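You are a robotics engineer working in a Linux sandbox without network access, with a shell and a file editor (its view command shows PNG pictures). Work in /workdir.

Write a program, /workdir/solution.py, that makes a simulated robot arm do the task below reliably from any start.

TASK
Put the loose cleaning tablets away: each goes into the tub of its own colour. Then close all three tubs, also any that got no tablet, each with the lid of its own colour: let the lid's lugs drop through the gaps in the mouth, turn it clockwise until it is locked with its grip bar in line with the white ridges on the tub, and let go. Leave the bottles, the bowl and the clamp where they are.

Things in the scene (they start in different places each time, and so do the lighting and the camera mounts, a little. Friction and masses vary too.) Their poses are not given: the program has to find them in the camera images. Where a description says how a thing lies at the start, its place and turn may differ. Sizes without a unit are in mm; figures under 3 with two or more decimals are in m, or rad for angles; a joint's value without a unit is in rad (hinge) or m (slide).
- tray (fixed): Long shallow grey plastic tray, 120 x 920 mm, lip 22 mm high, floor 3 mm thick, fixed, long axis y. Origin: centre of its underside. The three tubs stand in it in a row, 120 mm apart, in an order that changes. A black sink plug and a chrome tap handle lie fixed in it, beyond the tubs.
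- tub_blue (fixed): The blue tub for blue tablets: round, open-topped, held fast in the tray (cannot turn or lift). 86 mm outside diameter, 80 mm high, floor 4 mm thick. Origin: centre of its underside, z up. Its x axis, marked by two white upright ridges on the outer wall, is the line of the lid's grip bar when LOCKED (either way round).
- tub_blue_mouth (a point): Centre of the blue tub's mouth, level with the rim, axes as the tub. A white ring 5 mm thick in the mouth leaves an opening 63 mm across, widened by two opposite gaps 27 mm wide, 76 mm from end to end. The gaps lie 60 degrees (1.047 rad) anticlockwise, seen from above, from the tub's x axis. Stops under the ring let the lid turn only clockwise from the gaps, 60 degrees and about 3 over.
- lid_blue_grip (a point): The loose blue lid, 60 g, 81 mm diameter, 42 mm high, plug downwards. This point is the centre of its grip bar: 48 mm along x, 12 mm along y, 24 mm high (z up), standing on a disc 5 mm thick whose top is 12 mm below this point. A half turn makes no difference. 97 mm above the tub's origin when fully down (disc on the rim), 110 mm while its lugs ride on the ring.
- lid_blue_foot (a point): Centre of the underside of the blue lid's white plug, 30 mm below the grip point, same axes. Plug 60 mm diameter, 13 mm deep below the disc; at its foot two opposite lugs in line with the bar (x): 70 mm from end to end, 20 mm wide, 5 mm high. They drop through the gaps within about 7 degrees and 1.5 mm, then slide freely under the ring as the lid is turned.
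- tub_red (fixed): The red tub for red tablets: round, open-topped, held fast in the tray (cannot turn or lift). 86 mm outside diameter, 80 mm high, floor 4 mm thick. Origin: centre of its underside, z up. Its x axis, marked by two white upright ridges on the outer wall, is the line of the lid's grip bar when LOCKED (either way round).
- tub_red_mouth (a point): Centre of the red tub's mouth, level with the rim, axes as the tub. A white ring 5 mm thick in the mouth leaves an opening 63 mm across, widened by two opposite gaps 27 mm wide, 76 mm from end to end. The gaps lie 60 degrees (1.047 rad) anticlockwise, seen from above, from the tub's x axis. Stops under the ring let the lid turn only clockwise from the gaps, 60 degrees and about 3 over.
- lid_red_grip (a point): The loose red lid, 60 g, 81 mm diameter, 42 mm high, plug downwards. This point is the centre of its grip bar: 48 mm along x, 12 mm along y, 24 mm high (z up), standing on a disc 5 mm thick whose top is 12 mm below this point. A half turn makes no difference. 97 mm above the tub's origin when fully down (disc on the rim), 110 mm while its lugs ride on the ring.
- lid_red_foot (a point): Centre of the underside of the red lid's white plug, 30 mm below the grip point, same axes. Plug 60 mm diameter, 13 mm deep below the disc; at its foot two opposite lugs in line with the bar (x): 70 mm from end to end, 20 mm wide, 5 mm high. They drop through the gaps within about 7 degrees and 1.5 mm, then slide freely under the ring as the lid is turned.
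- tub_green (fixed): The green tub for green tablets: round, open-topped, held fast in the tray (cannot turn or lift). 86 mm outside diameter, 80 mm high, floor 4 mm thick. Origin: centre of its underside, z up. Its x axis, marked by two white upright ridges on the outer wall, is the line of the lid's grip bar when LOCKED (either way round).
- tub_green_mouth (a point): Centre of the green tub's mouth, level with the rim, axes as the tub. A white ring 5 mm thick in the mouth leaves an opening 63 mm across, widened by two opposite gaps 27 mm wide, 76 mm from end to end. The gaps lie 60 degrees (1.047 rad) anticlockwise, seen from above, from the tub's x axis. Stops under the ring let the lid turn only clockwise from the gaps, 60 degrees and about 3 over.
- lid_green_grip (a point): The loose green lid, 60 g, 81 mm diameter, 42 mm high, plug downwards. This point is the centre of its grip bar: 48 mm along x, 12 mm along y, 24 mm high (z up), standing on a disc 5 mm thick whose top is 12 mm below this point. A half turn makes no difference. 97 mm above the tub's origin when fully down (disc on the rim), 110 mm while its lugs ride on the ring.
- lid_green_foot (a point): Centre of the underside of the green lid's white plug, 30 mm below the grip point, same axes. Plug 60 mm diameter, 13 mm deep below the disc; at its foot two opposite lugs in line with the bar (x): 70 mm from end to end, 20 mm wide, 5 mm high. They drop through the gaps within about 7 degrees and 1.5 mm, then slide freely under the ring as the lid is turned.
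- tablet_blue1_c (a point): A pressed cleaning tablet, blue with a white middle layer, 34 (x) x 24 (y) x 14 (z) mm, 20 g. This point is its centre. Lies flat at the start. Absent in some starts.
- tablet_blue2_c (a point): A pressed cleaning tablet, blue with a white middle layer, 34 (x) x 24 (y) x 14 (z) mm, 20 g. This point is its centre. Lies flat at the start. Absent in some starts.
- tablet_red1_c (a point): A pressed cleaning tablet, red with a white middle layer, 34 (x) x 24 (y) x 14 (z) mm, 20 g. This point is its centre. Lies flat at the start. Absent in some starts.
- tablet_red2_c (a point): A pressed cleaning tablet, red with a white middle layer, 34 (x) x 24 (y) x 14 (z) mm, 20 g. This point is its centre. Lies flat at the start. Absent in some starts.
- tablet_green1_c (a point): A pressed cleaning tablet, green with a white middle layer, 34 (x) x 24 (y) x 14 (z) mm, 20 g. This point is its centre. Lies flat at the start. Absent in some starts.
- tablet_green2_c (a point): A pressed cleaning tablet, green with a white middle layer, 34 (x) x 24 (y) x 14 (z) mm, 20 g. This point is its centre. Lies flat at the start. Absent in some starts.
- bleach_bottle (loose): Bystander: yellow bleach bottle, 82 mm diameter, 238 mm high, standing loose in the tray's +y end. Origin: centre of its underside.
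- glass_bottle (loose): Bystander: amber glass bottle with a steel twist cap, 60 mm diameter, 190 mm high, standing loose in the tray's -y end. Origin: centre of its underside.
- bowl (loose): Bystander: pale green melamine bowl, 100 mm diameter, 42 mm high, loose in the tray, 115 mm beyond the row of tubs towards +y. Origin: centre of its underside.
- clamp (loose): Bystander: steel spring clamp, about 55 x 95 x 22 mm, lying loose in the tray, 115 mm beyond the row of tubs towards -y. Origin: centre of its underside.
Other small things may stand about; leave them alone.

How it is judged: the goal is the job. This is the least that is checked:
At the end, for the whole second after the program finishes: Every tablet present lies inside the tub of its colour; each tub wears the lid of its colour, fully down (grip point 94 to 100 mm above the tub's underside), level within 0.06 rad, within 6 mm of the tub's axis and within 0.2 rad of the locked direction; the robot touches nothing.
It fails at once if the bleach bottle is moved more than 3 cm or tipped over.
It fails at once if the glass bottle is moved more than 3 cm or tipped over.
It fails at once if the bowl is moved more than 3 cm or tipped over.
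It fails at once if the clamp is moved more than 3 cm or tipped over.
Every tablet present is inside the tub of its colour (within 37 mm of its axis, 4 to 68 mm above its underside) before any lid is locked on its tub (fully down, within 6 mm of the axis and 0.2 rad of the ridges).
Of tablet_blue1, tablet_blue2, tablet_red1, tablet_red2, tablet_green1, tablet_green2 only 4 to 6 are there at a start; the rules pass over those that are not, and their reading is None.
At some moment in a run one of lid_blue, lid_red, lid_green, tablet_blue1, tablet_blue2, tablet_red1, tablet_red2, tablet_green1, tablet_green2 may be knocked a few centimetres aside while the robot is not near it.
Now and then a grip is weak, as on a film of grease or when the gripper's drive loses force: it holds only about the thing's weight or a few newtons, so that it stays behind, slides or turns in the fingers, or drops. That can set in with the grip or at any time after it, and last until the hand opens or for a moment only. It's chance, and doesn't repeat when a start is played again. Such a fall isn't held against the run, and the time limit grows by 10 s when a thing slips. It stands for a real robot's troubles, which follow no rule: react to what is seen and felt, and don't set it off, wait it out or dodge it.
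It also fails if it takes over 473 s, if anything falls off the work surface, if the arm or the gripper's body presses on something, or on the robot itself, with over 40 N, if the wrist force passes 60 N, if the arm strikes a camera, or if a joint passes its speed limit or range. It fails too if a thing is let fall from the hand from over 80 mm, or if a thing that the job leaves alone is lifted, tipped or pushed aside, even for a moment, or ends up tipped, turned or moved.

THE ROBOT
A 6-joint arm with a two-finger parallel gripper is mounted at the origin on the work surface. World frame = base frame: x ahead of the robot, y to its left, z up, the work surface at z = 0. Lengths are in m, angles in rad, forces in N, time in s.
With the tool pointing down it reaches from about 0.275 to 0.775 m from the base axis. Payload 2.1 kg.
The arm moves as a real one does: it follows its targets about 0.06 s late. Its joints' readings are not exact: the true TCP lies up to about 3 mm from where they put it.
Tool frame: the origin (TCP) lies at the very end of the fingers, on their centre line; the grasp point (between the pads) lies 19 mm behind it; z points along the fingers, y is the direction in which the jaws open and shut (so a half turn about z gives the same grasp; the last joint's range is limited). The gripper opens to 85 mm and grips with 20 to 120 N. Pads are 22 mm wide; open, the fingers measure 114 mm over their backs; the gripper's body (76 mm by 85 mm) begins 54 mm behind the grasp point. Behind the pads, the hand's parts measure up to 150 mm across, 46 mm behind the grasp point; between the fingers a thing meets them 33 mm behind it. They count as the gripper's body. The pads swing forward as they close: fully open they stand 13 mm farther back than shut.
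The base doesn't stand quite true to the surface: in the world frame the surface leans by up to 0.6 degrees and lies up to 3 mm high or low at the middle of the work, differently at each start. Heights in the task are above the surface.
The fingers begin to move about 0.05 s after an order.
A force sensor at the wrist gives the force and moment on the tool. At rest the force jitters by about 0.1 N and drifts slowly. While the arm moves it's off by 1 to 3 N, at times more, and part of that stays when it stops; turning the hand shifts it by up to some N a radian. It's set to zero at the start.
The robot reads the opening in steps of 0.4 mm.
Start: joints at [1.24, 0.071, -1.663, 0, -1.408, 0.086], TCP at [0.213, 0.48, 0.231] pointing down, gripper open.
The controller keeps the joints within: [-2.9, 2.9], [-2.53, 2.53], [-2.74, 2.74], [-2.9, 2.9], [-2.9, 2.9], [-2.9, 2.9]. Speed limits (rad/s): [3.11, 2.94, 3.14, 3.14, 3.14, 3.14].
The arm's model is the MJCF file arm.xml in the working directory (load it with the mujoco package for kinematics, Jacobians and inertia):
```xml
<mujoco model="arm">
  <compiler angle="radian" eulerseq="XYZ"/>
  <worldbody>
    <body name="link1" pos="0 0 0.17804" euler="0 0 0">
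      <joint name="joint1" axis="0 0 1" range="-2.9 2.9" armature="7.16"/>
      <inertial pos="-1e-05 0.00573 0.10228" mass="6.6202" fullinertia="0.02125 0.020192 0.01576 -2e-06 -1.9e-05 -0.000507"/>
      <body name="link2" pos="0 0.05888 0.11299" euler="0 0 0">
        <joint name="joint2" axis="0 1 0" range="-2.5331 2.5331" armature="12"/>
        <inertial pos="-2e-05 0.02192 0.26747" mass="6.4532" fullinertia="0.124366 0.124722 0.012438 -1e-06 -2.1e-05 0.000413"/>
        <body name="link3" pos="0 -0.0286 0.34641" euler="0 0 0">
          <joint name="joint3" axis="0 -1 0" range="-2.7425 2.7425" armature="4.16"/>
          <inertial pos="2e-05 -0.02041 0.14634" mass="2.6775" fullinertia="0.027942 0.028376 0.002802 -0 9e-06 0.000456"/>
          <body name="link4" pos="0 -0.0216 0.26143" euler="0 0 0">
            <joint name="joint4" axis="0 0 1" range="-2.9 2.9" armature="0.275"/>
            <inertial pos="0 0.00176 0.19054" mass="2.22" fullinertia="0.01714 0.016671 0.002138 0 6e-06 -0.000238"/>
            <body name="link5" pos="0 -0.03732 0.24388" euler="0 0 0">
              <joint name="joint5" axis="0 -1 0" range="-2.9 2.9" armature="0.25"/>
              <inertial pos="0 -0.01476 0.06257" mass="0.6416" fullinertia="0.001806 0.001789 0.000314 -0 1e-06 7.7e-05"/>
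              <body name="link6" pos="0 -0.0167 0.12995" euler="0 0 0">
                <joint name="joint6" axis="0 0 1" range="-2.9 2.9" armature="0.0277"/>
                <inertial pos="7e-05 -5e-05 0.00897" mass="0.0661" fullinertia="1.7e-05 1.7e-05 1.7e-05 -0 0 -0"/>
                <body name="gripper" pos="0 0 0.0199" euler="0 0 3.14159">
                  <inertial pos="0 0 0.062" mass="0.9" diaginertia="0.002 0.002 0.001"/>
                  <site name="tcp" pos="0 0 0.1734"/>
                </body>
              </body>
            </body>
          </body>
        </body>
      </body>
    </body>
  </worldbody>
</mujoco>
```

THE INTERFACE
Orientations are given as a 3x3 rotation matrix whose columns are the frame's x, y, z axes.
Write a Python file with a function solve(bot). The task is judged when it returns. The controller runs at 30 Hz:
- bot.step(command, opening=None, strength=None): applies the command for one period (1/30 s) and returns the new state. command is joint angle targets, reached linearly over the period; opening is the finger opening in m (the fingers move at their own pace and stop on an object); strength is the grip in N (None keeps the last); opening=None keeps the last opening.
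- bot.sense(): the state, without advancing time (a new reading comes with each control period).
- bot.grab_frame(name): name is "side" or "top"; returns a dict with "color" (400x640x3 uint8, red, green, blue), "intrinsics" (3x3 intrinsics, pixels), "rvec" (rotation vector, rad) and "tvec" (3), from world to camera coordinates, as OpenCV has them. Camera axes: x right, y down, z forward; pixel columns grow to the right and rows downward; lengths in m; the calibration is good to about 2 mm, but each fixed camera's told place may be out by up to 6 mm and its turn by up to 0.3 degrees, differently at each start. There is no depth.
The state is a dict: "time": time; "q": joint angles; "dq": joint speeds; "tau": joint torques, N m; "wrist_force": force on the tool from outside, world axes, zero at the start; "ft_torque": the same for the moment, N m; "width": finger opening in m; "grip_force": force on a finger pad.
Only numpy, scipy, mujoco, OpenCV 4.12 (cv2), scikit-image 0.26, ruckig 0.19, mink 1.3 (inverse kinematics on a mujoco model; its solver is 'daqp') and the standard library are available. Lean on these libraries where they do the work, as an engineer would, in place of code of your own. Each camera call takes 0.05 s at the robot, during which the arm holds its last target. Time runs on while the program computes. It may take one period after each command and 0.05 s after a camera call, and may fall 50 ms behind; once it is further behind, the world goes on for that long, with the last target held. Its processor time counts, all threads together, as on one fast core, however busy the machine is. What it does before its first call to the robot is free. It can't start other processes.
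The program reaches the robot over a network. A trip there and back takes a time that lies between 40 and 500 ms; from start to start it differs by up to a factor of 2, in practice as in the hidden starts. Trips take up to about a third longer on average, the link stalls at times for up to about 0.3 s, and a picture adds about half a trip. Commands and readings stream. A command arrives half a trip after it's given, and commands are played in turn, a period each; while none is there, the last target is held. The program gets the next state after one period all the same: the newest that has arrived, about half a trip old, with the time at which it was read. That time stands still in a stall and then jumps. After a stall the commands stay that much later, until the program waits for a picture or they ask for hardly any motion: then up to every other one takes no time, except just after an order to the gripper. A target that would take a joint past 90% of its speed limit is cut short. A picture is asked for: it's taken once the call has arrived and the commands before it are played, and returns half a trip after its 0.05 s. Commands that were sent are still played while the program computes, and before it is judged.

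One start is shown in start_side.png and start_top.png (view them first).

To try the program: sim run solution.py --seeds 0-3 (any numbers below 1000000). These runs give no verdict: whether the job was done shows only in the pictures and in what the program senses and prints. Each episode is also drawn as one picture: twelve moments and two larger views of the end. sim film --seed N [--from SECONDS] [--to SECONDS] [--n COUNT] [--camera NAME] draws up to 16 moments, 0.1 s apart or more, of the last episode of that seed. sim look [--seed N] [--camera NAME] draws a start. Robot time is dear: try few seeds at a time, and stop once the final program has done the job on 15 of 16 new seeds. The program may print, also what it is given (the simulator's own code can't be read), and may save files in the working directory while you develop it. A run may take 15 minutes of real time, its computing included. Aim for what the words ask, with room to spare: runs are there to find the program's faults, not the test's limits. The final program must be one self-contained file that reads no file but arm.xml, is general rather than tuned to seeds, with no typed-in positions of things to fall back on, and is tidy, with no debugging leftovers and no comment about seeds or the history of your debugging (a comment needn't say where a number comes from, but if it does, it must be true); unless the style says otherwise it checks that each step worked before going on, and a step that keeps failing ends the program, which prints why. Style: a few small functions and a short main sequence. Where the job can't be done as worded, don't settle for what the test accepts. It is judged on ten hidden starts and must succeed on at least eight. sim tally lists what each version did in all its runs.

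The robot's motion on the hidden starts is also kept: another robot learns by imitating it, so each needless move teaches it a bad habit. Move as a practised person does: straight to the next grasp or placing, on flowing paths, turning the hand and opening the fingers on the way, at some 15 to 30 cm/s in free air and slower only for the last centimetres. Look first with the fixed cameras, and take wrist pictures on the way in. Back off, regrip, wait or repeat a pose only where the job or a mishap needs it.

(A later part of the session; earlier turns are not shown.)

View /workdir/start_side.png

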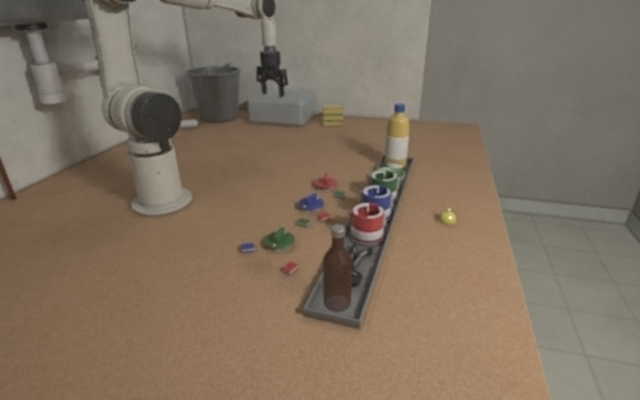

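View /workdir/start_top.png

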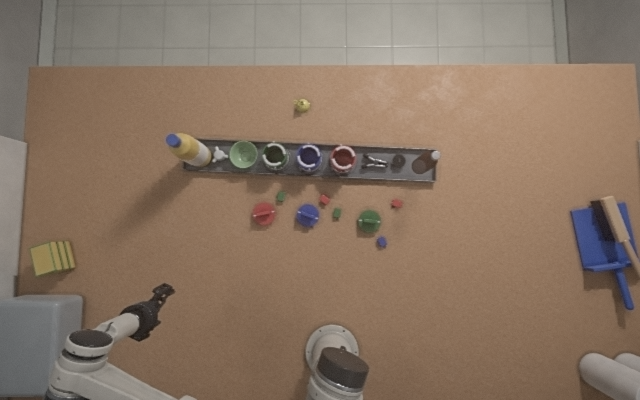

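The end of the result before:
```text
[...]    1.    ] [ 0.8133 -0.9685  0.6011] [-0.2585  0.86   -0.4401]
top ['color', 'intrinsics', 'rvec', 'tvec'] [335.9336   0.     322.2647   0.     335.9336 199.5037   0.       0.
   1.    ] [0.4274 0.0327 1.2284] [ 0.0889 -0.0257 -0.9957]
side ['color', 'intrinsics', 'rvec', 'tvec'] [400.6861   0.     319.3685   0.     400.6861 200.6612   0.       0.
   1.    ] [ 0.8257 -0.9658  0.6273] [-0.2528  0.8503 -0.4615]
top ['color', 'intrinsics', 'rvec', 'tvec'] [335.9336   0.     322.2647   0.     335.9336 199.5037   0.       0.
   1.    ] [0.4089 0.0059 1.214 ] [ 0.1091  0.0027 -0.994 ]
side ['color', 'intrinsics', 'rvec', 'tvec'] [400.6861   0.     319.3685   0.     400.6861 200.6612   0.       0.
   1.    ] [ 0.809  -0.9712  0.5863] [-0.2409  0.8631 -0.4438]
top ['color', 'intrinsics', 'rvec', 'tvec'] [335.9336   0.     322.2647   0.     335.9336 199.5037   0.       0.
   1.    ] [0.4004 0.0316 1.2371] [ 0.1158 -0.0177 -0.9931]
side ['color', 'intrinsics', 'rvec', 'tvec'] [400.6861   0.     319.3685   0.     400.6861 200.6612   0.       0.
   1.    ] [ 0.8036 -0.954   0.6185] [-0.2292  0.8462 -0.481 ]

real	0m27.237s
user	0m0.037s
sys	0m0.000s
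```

```bash
cd /workdir; i=0; for k in 131710 348684 15761 236612 232907 204557 1069 182864 113677 312472 68702 349727; do mv data/s_$k.pkl data/start$i.pkl; i=$((i+1)); done
cat > /tmp/m.py <<'E'
import pickle,cv2,numpy as np
T=[];S=[]
for i in range(12):
    d=pickle.load(open(f'data/start{i}.pkl','rb'))['f']
    T.append(cv2.resize(d[0][1]['color'][120:280,190:460,::-1],None,fx=2.2,fy=2.2,interpolation=cv2.INTER_CUBIC))
    S.append(cv2.resize(d[1][1]['color'][140:320,200:440,::-1],None,fx=2.2,fy=2.2,interpolation=cv2.INTER_CUBIC))
cv2.imwrite('/tmp/T.png',np.vstack([np.hstack(T[i:i+3]) for i in range(0,12,3)]))
cv2.imwrite('/tmp/S.png',np.vstack([np.hstack(S[i:i+3]) for i in range(0,12,3)]))
E
python /tmp/m.py
```

View /tmp/T.png

View /tmp/S.png

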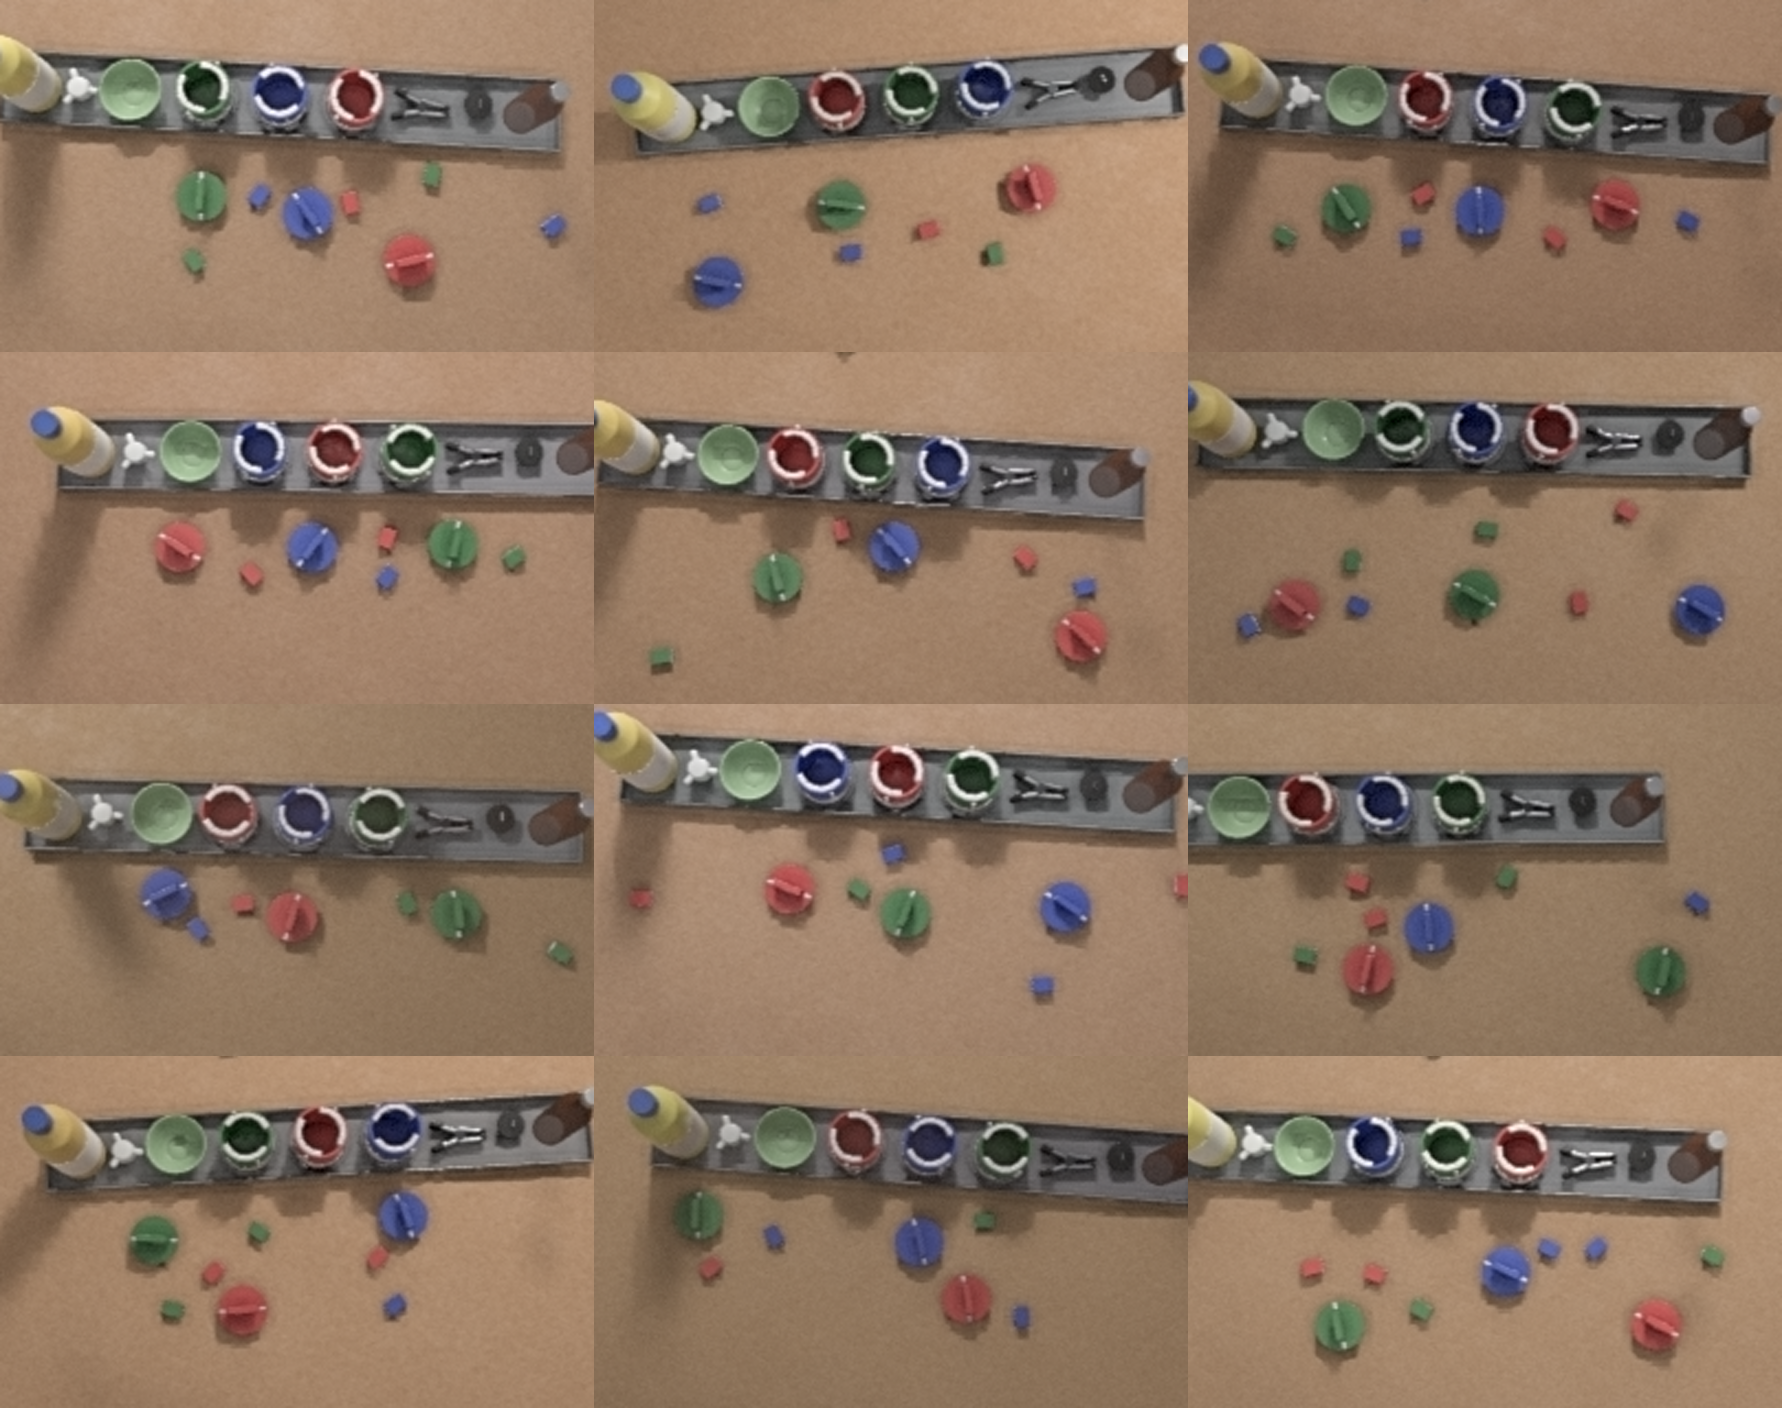

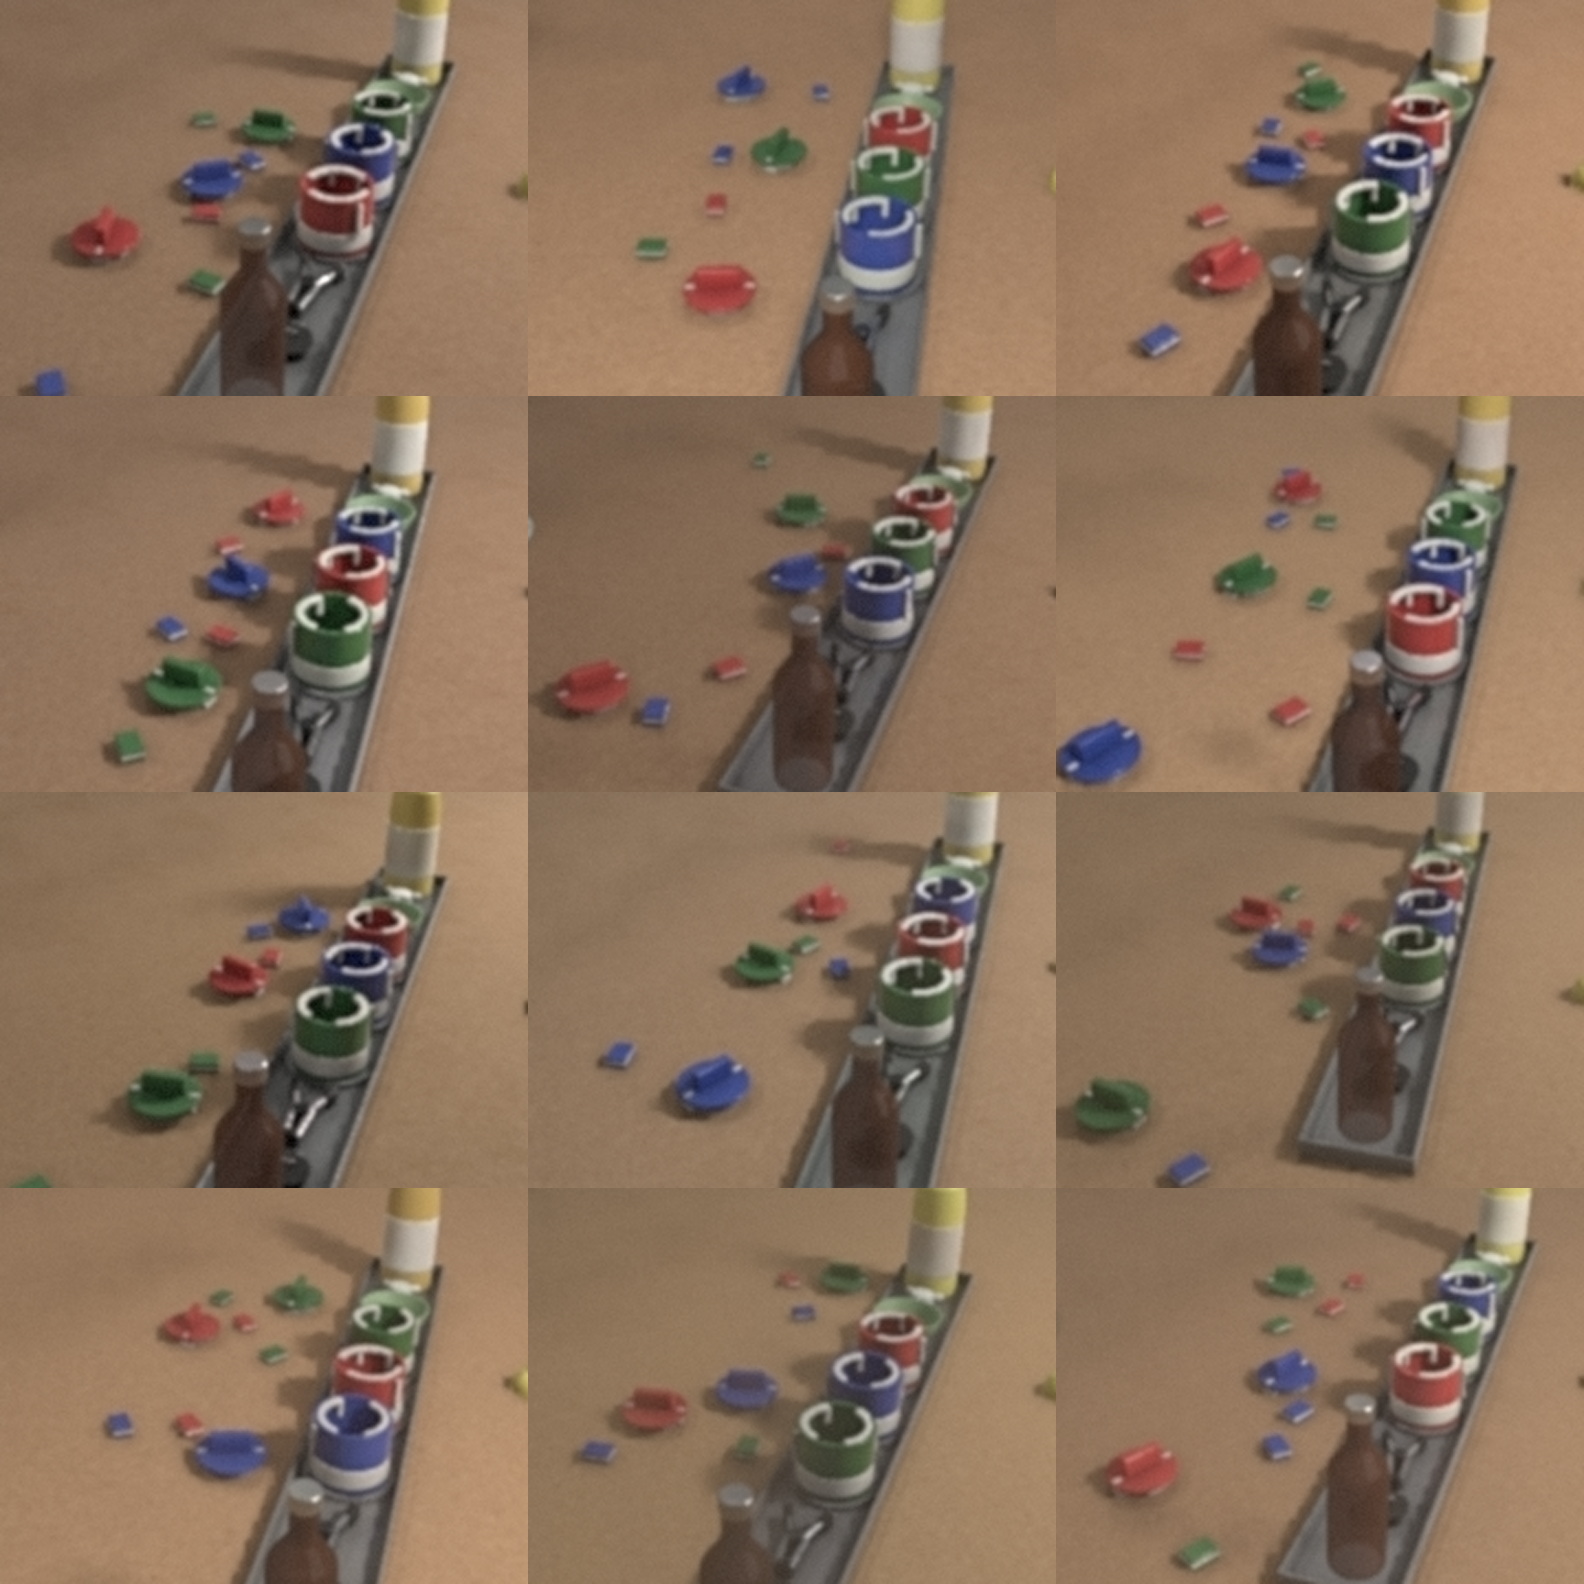

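```bash
cd /workdir; cat > /tmp/m.py <<'E'
import pickle,cv2,numpy as np
T=[]
for i in range(12):
    d=pickle.load(open(f'data/start{i}.pkl','rb'))['f']
    T.append(d[0][1]['color'][40:340,100:560,::-1])
cv2.imwrite('/tmp/T.png',np.vstack([np.hstack(T[i:i+3]) for i in range(0,12,3)]))
d=pickle.load(open(f'data/start7.pkl','rb'))['f']
a=(d[0][1]['color']/2+d[2][1]['color']/2).astype(np.uint8)[135:225,280:380,::-1]
b=(d[1][1]['color']/2+d[3][1]['color']/2).astype(np.uint8)[170:260,295:405,::-1]
cv2.imwrite('/tmp/S.png',cv2.resize(np.hstack([a,b]),None,fx=9,fy=9,interpolation=cv2.INTER_NEAREST))
print((d[0][1]['color'].astype(float)-d[2][1]['color'])[100:300,200:400].std((0,1))/1.41,(d[1][1]['color'].astype(float)-d[3][1]['color'])[100:300,200:400].std((0,1))/1.41)
E
python /tmp/m.py
```

View /tmp/T.png

View /tmp/S.png

```text
[1.37226917 1.37544633 1.37578599] [1.49259359 1.49642407 1.49639252]
```

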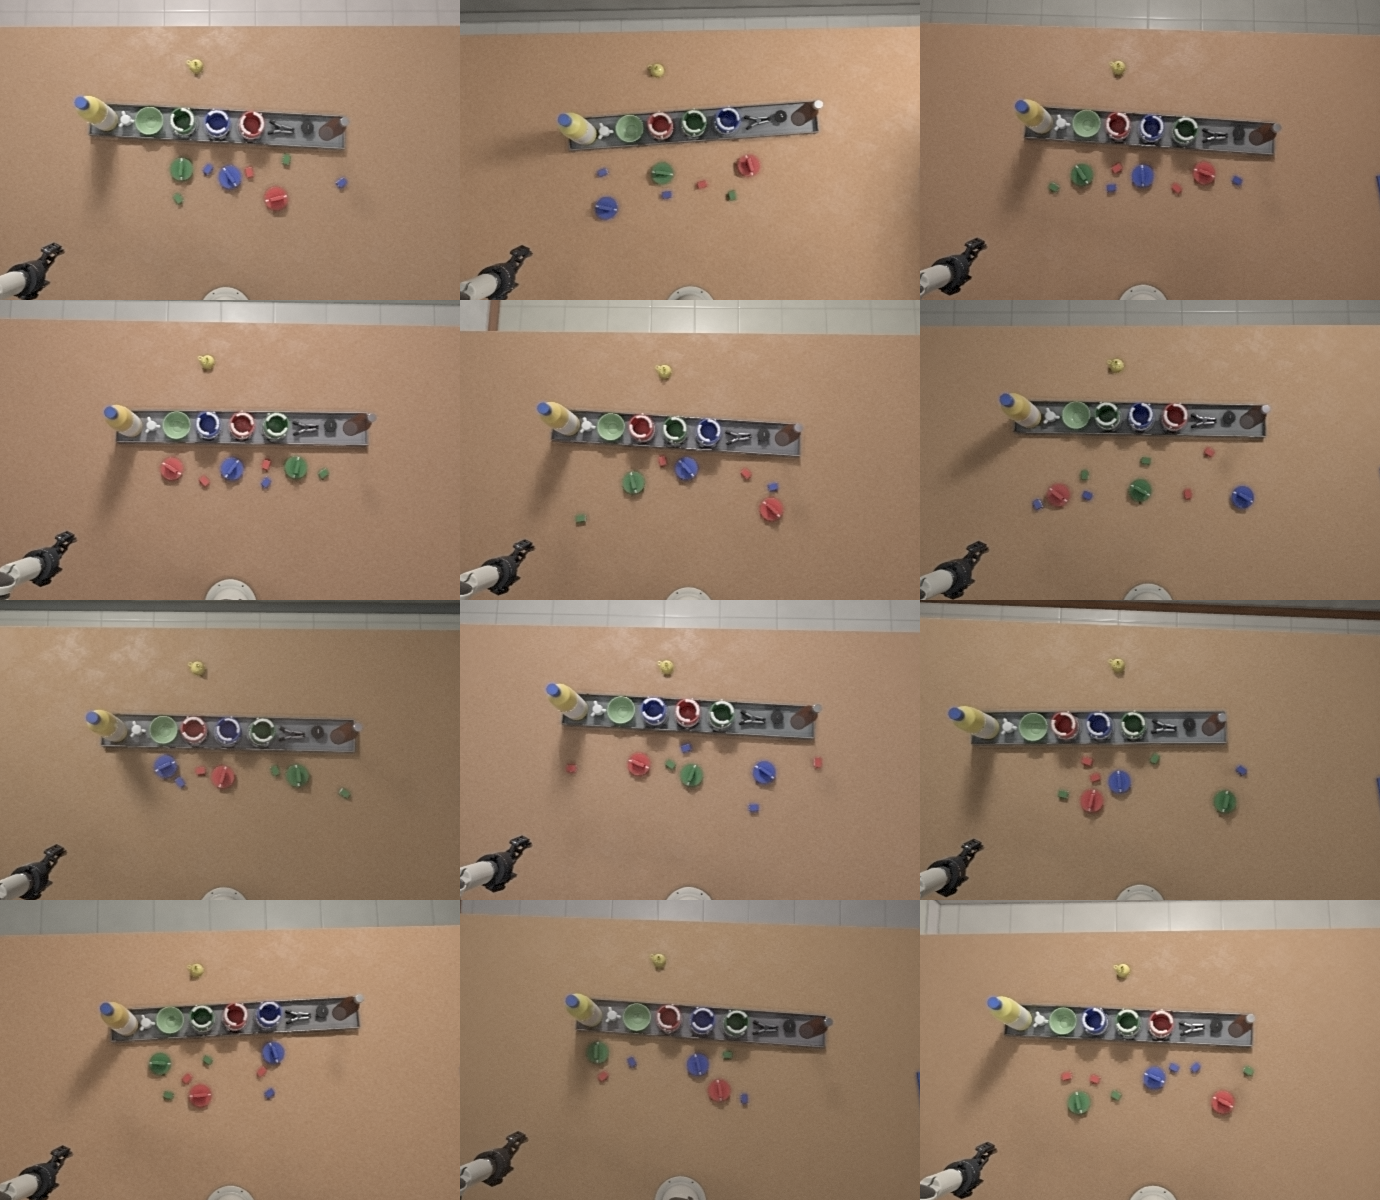

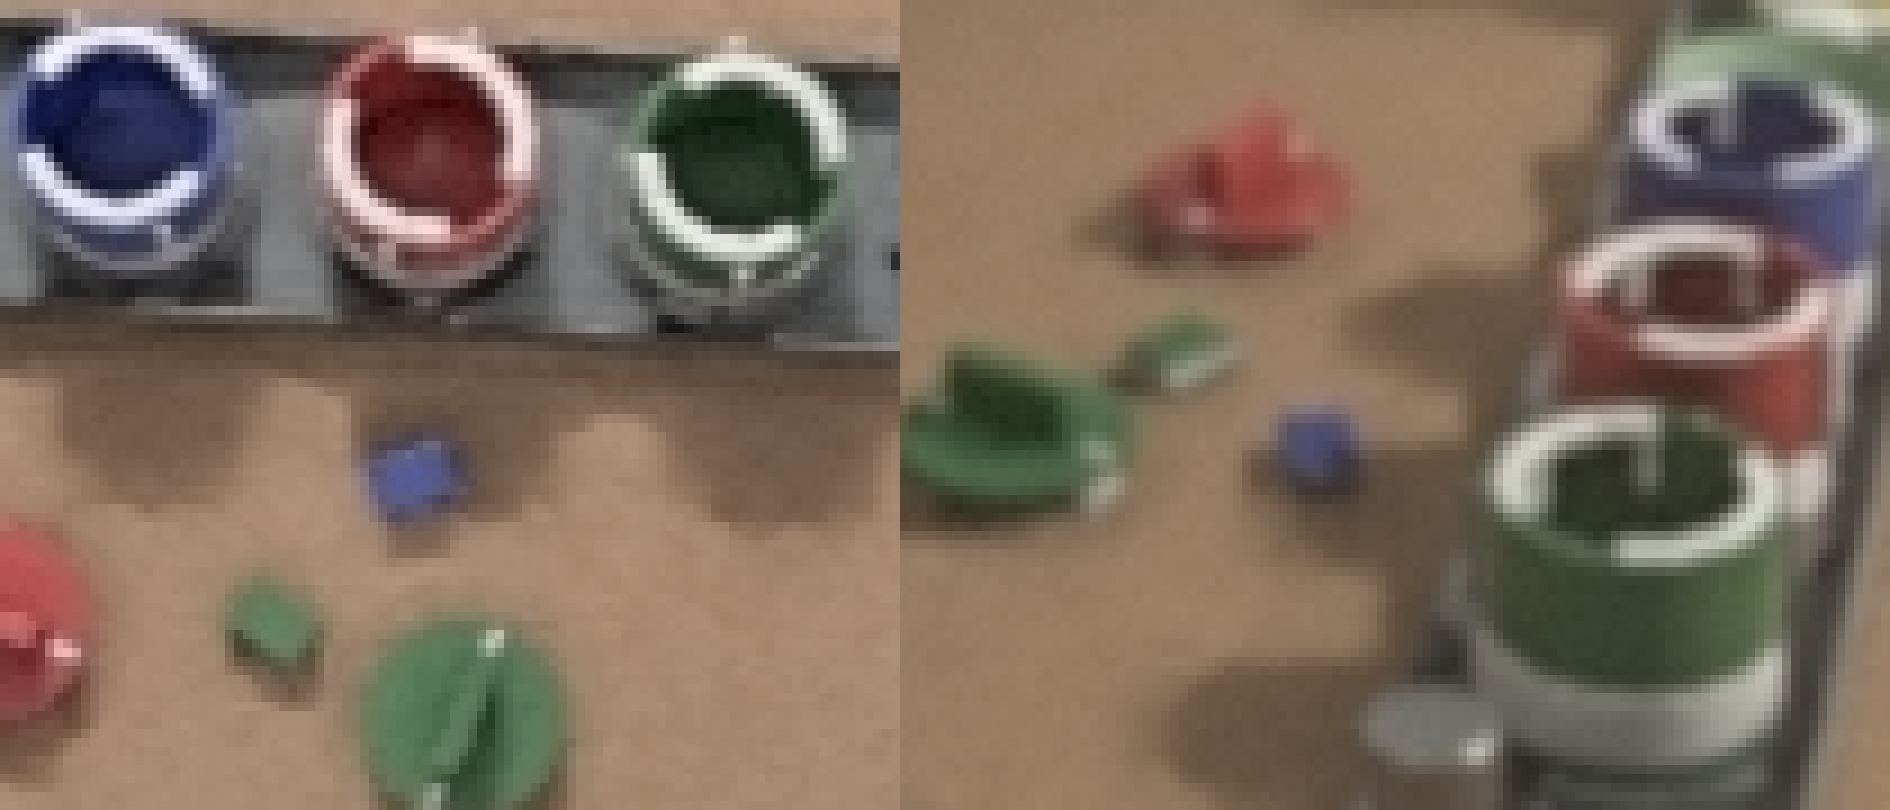

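```bash
cd /workdir; cat > vis.py <<'E'
import cv2, numpy as np
from scipy.optimize import least_squares
from scipy.spatial.transform import Rotation
cv2.setNumThreads(1)
MM=1e-3
def rot_z(a):
    return np.array([[np.cos(a),-np.sin(a),0],[np.sin(a),np.cos(a),0],[0,0,1]])
class View:
    def __init__(s,frame,name):
        s.name=name
        s.rgb=frame['color'].astype(np.float32)
        s.K=np.array(frame['intrinsics'],float); s.R=cv2.Rodrigues(np.array(frame['rvec'],float))[0]
        s.eye=-s.R.T@np.ravel(frame['tvec'])
    def project(s,p):
        c=(p-s.eye)@s.R.T@s.K.T
        return c[...,:2]/c[...,2:]
    def onto(s,uv,z):
        ray=s.R.T@np.linalg.solve(s.K,[*uv,1.])
        return s.eye+ray*(z-s.eye[2])/ray[2]
def disc(r,*zs,n=20):
    a=np.arange(n)*2*np.pi/n
    r=r/np.sqrt(np.sinc(2/n))
    return np.array([[r*np.cos(t),r*np.sin(t),z] for z in zs for t in a])*MM
def box(xs,ys,zs):
    return np.array([[x,y,z] for x in xs for y in ys for z in zs])*MM
def coverage(outline,grid):
    hull=outline[cv2.convexHull(outline.astype(np.float32),returnPoints=False).ravel()]
    e=np.roll(hull,-1,0)-hull
    n=np.c_[-e[:,1],e[:,0]]/(np.hypot(*e.T)[:,None]+1e-9)
    d=(n@grid-(n*hull).sum(1)[:,None]).min(0)
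    return np.clip(d+.5,0,1)
E
cat > t1.py <<'E'
from vis import *
import pickle
# blur of luma and chroma: edge profiles over lids
for cam in (0,1):
  for i in (1,7):
    d=pickle.load(open(f'data/start{i}.pkl','rb'))['f']
    im=d[cam][1]['color'].astype(np.float32)
    y=cv2.cvtColor(im/255,cv2.COLOR_RGB2YCrCb)*255
    for c in range(3):
        F=np.abs(np.fft.rfft((y[:,:,c]-y[:,:,c].mean(1,keepdims=True))*np.hanning(640),axis=1))**2
        F=np.sqrt(F.mean(0)); print(cam,i,c,np.round([F[k:k+20].mean() for k in range(20,320,30)],1))
d=pickle.load(open(f'data/start7.pkl','rb'))['f']
o=[]
for cam,sl in ((0,np.s_[135:225,280:380]),(1,np.s_[170:260,295:405])):
    y=cv2.cvtColor(d[cam][1]['color'][sl],cv2.COLOR_RGB2YCrCb).astype(float)
    o.append(np.vstack([y[...,0],(y[...,1]-135)*3+128]))
cv2.imwrite('/tmp/S.png',cv2.resize(np.clip(np.hstack(o),0,255).astype(np.uint8),None,fx=7,fy=7,interpolation=cv2.INTER_NEAREST))
E
python t1.py
```

View /tmp/S.png

```text
0 1 0 [400.9 240.3 167.5 101.   64.4  46.   35.8  30.2  26.2  25.3]
0 1 1 [63.6 17.9  5.6  3.2  2.9  2.9  2.9  2.9  2.9  2.9]
0 1 2 [78.5 17.   5.4  3.   2.8  2.8  2.8  2.8  2.8  2.8]
0 7 0 [460.2 269.4 177.2 106.7  67.5  47.6  35.9  29.8  25.7  24.9]
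0 7 1 [64.1 16.7  5.6  3.2  3.   3.   3.   3.   3.   3. ]
0 7 2 [80.4 16.7  6.2  3.   2.8  2.8  2.8  2.8  2.7  2.8]
1 1 0 [395.1 184.7 114.8  73.9  41.8  28.5  24.   22.6  22.3  22.4]
1 1 1 [81.2 21.9  5.5  3.1  2.9  3.   2.9  2.9  3.   3. ]
1 1 2 [83.8 22.9  5.9  3.   2.8  2.8  2.8  2.8  2.8  2.8]
1 7 0 [420.9 211.8 131.3  73.3  42.5  31.   24.6  23.2  22.5  22.4]
1 7 1 [65.4 16.1  4.6  3.   2.9  2.9  3.   2.9  3.   3. ]
1 7 2 [70.1 16.5  4.9  2.8  2.8  2.8  2.7  2.8  2.8  2.7]
```

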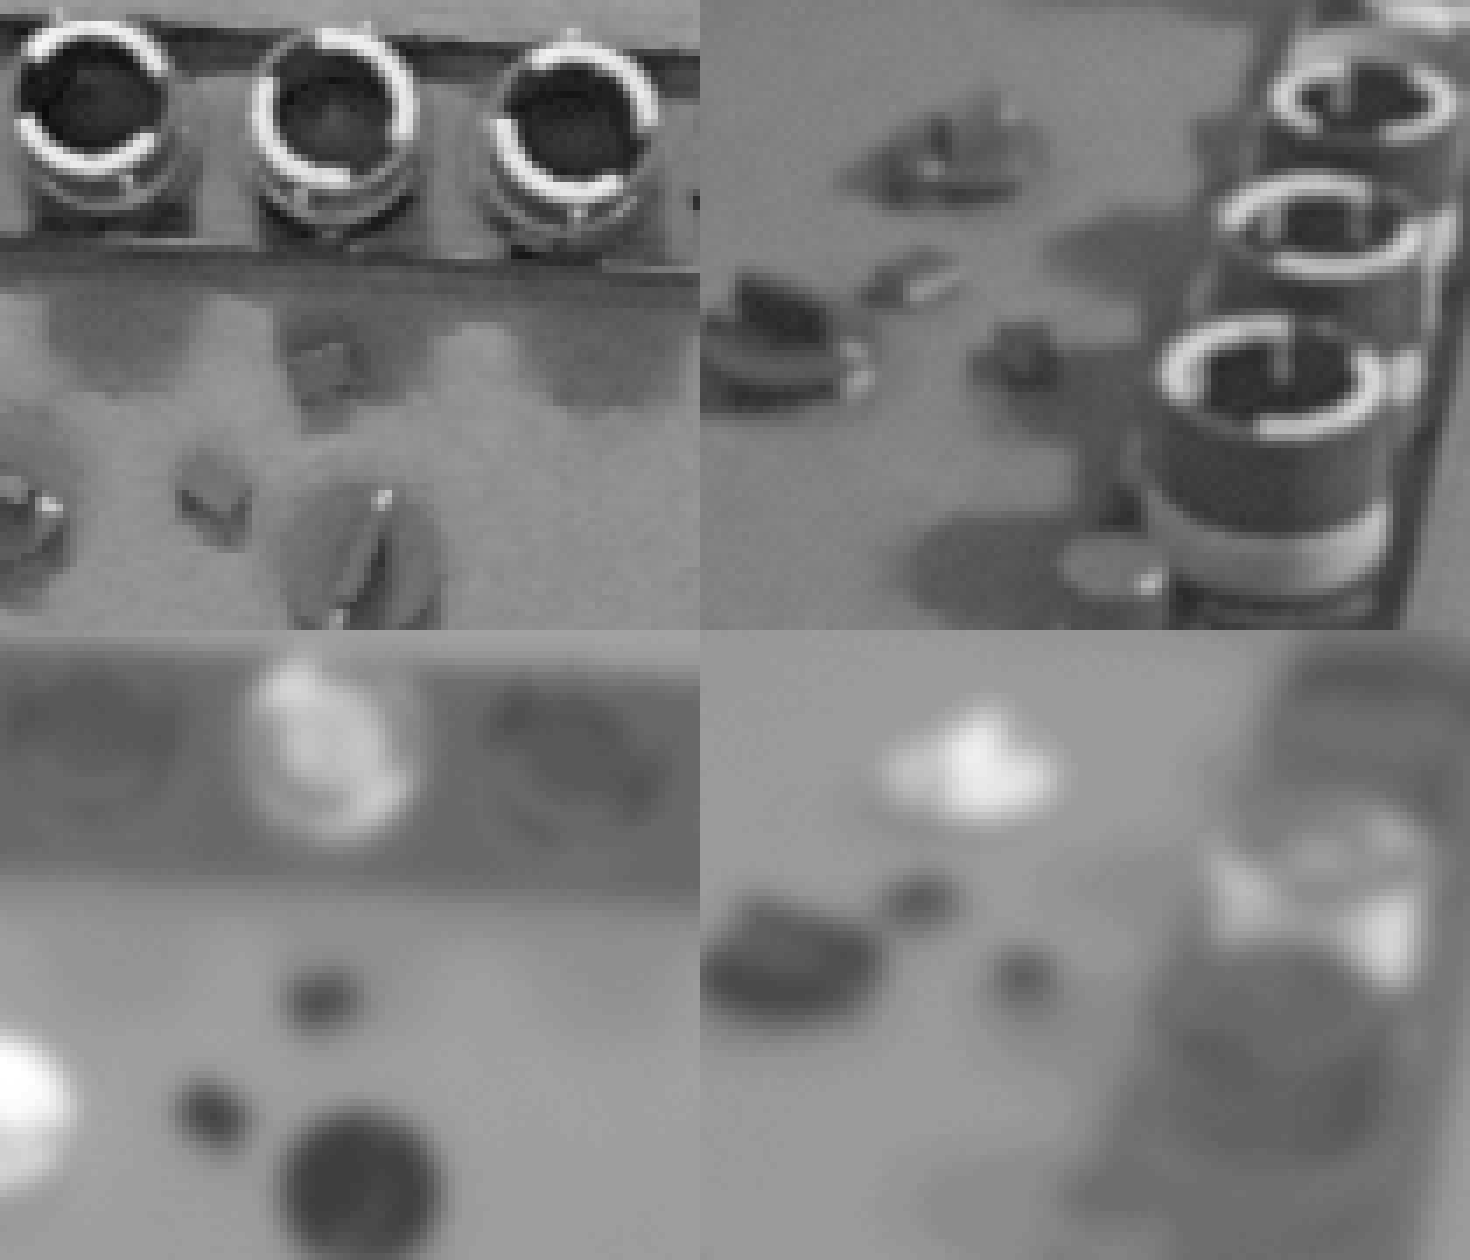

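```bash
cd /workdir; cat > vis.py <<'E'
import cv2, numpy as np
from scipy.optimize import least_squares
from scipy.spatial.transform import Rotation
cv2.setNumThreads(1)
MM=1e-3
CB=1.5
def rot_z(a):
    return np.array([[np.cos(a),-np.sin(a),0],[np.sin(a),np.cos(a),0],[0,0,1]])
def blur(im,s): return cv2.GaussianBlur(im,(0,0),s)
class View:
    def __init__(s,frame,name):
        s.name=name
        s.rgb=frame['color']
        ycc=cv2.cvtColor(frame['color'].astype(np.float32),cv2.COLOR_RGB2YCrCb)
        s.luma=ycc[...,0].copy()
        soft=blur(s.luma,CB)[...,None]
        s.hue=ycc[...,1:]/(soft+1)
        s.table=np.median(s.hue[150:300:4,160:480:4],(0,1))
        s.tint=ycc[...,1:]-soft*s.table
        s.K=np.array(frame['intrinsics'],float); s.R=cv2.Rodrigues(np.array(frame['rvec'],float))[0]
        s.eye=-s.R.T@np.ravel(frame['tvec'])
        s.sharp={'top':.6,'side':.8}[name]
    def project(s,p):
        c=(p-s.eye)@s.R.T@s.K.T
        return c[...,:2]/c[...,2:]
    def onto(s,uv,z):
        ray=s.R.T@np.linalg.solve(s.K,[*uv,1.])
        return s.eye+ray*(z-s.eye[2])/ray[2]
def disc(r,*zs,n=20):
    a=np.arange(n)*2*np.pi/n
    r=r/np.sqrt(np.sinc(2/n))
    return np.array([[r*np.cos(t),r*np.sin(t),z] for z in zs for t in a])*MM
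def box(xs,ys,zs):
    return np.array([[x,y,z] for x in xs for y in ys for z in zs])*MM
def coverage(outline,grid):
    hull=outline[cv2.convexHull(outline.astype(np.float32),returnPoints=False).ravel()]
    e=np.roll(hull,-1,0)-hull
    n=np.c_[-e[:,1],e[:,0]]/(np.hypot(*e.T)[:,None]+1e-9)
    d=(n@grid-(n*hull).sum(1)[:,None]).min(0)
    return np.clip(d+.5,0,1)
def fit(view,image,sigma,parts,x0,region,dbg=None,scale=None,ignore=None,fs=4.,nfev=12):
    """parts(x)-> list of (layer, world points)"""
    uv=view.project(region)
    lo=np.floor(uv.min(0)-4).astype(int); hi=np.ceil(uv.max(0)+5).astype(int)
    w,h=hi-lo
    grid=np.mgrid[lo[1]:hi[1],lo[0]:hi[0]][::-1].reshape(2,-1).astype(float)
    use=coverage(uv,grid)>.5
    if ignore is not None: use&=~ignore[lo[1]:hi[1],lo[0]:hi[0]].ravel()
    data=image[lo[1]:hi[1],lo[0]:hi[0]].reshape(w*h,-1).astype(float)
    st={}
    def res(x):
        ps=parts(x)
        L=np.zeros((max(p[0] for p in ps)+1,w*h)); L[0]=1
        for k,pts in ps:
            c=coverage(view.project(pts),grid)
            L*=1-c; L[k]+=c
        A=blur(np.ascontiguousarray(L.T).reshape(h,w,-1),sigma).reshape(w*h,-1)
        a=A[use]
        col=np.linalg.solve(a.T@a+1e-3*np.eye(a.shape[1]),a.T@data[use])
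        st['m']=A@col; st['col']=col
        return (a@col-data[use]).ravel()
    x0=np.array(x0,float)
    sc=np.array(scale if scale is not None else [MM,MM,.03])
    r=least_squares(lambda d:res(x0+(d-1)*sc),np.ones(len(x0)),diff_step=.05,xtol=3e-3,ftol=1e-3,max_nfev=nfev,loss='soft_l1',f_scale=fs,x_scale=1.)
    x=x0+(r.x-1)*sc
    rr=res(x)
    if dbg is not None:
        k=np.argmax(data.std(0)); 
        D=data[:,k];M=st['m'][:,k]; a,b=D.min(),D.max()
        ims=[(D-a)/(b-a),np.where(use,(M-a)/(b-a),.5),np.where(use,.5+2*(D-M)/(b-a),.5)]
        dbg.append(np.hstack([cv2.resize(np.clip(i.reshape(h,w)*255,0,255).astype(np.uint8),(150,150),interpolation=cv2.INTER_NEAREST) for i in ims]))
    return x,np.sqrt(np.mean(rr**2)),st['col']
def place(shape,pos,yaw):
    R=rot_z(yaw)
    return [(k,p@R.T+pos) for k,p in shape]
def montage(d,f,n=4):
    while len(d)%n: d.append(d[0]*0)
    cv2.imwrite(f,np.vstack([np.hstack(d[i:i+n]) for i in range(0,len(d),n)]))
def masks(v):
    cr,cb=np.moveaxis(v.hue,2,0)
    return {'red':(cr>v.table[0]+.13)&(cb>v.table[1]-.03),'green':(cr<-.03)&(cb<0),'blue':(cb>.1)}
E
cat > t2.py <<'E'
from vis import *
import pickle
o=[]
for i in range(12):
    d=pickle.load(open(f'data/start{i}.pkl','rb'))['f']
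    row=[]
    for j,sl in ((0,np.s_[110:270,170:480]),(1,np.s_[140:300,170:440])):
        v=View(d[j][1],d[j][0]); 
        im=v.rgb[...,::-1]//2
        for k,(c,m) in enumerate(masks(v).items()): im[m,2-k]=255
        row.append(im[sl])
    print(v.table)
    o.append(np.hstack(row))
montage(o,'/tmp/S.png',3)
E
python t2.py
```

View /tmp/S.png

```text
[ 0.13693479 -0.13199392]
[ 0.14410076 -0.1414088 ]
[ 0.1529426  -0.14759526]
[ 0.13659528 -0.12936985]
[ 0.13756059 -0.13380422]
[ 0.13555814 -0.13896072]
[ 0.1284339  -0.13827458]
[ 0.12143849 -0.12817831]
[ 0.12697783 -0.13524172]
[ 0.14095926 -0.1437415 ]
[ 0.12457336 -0.14097562]
[ 0.13264476 -0.13400728]
```

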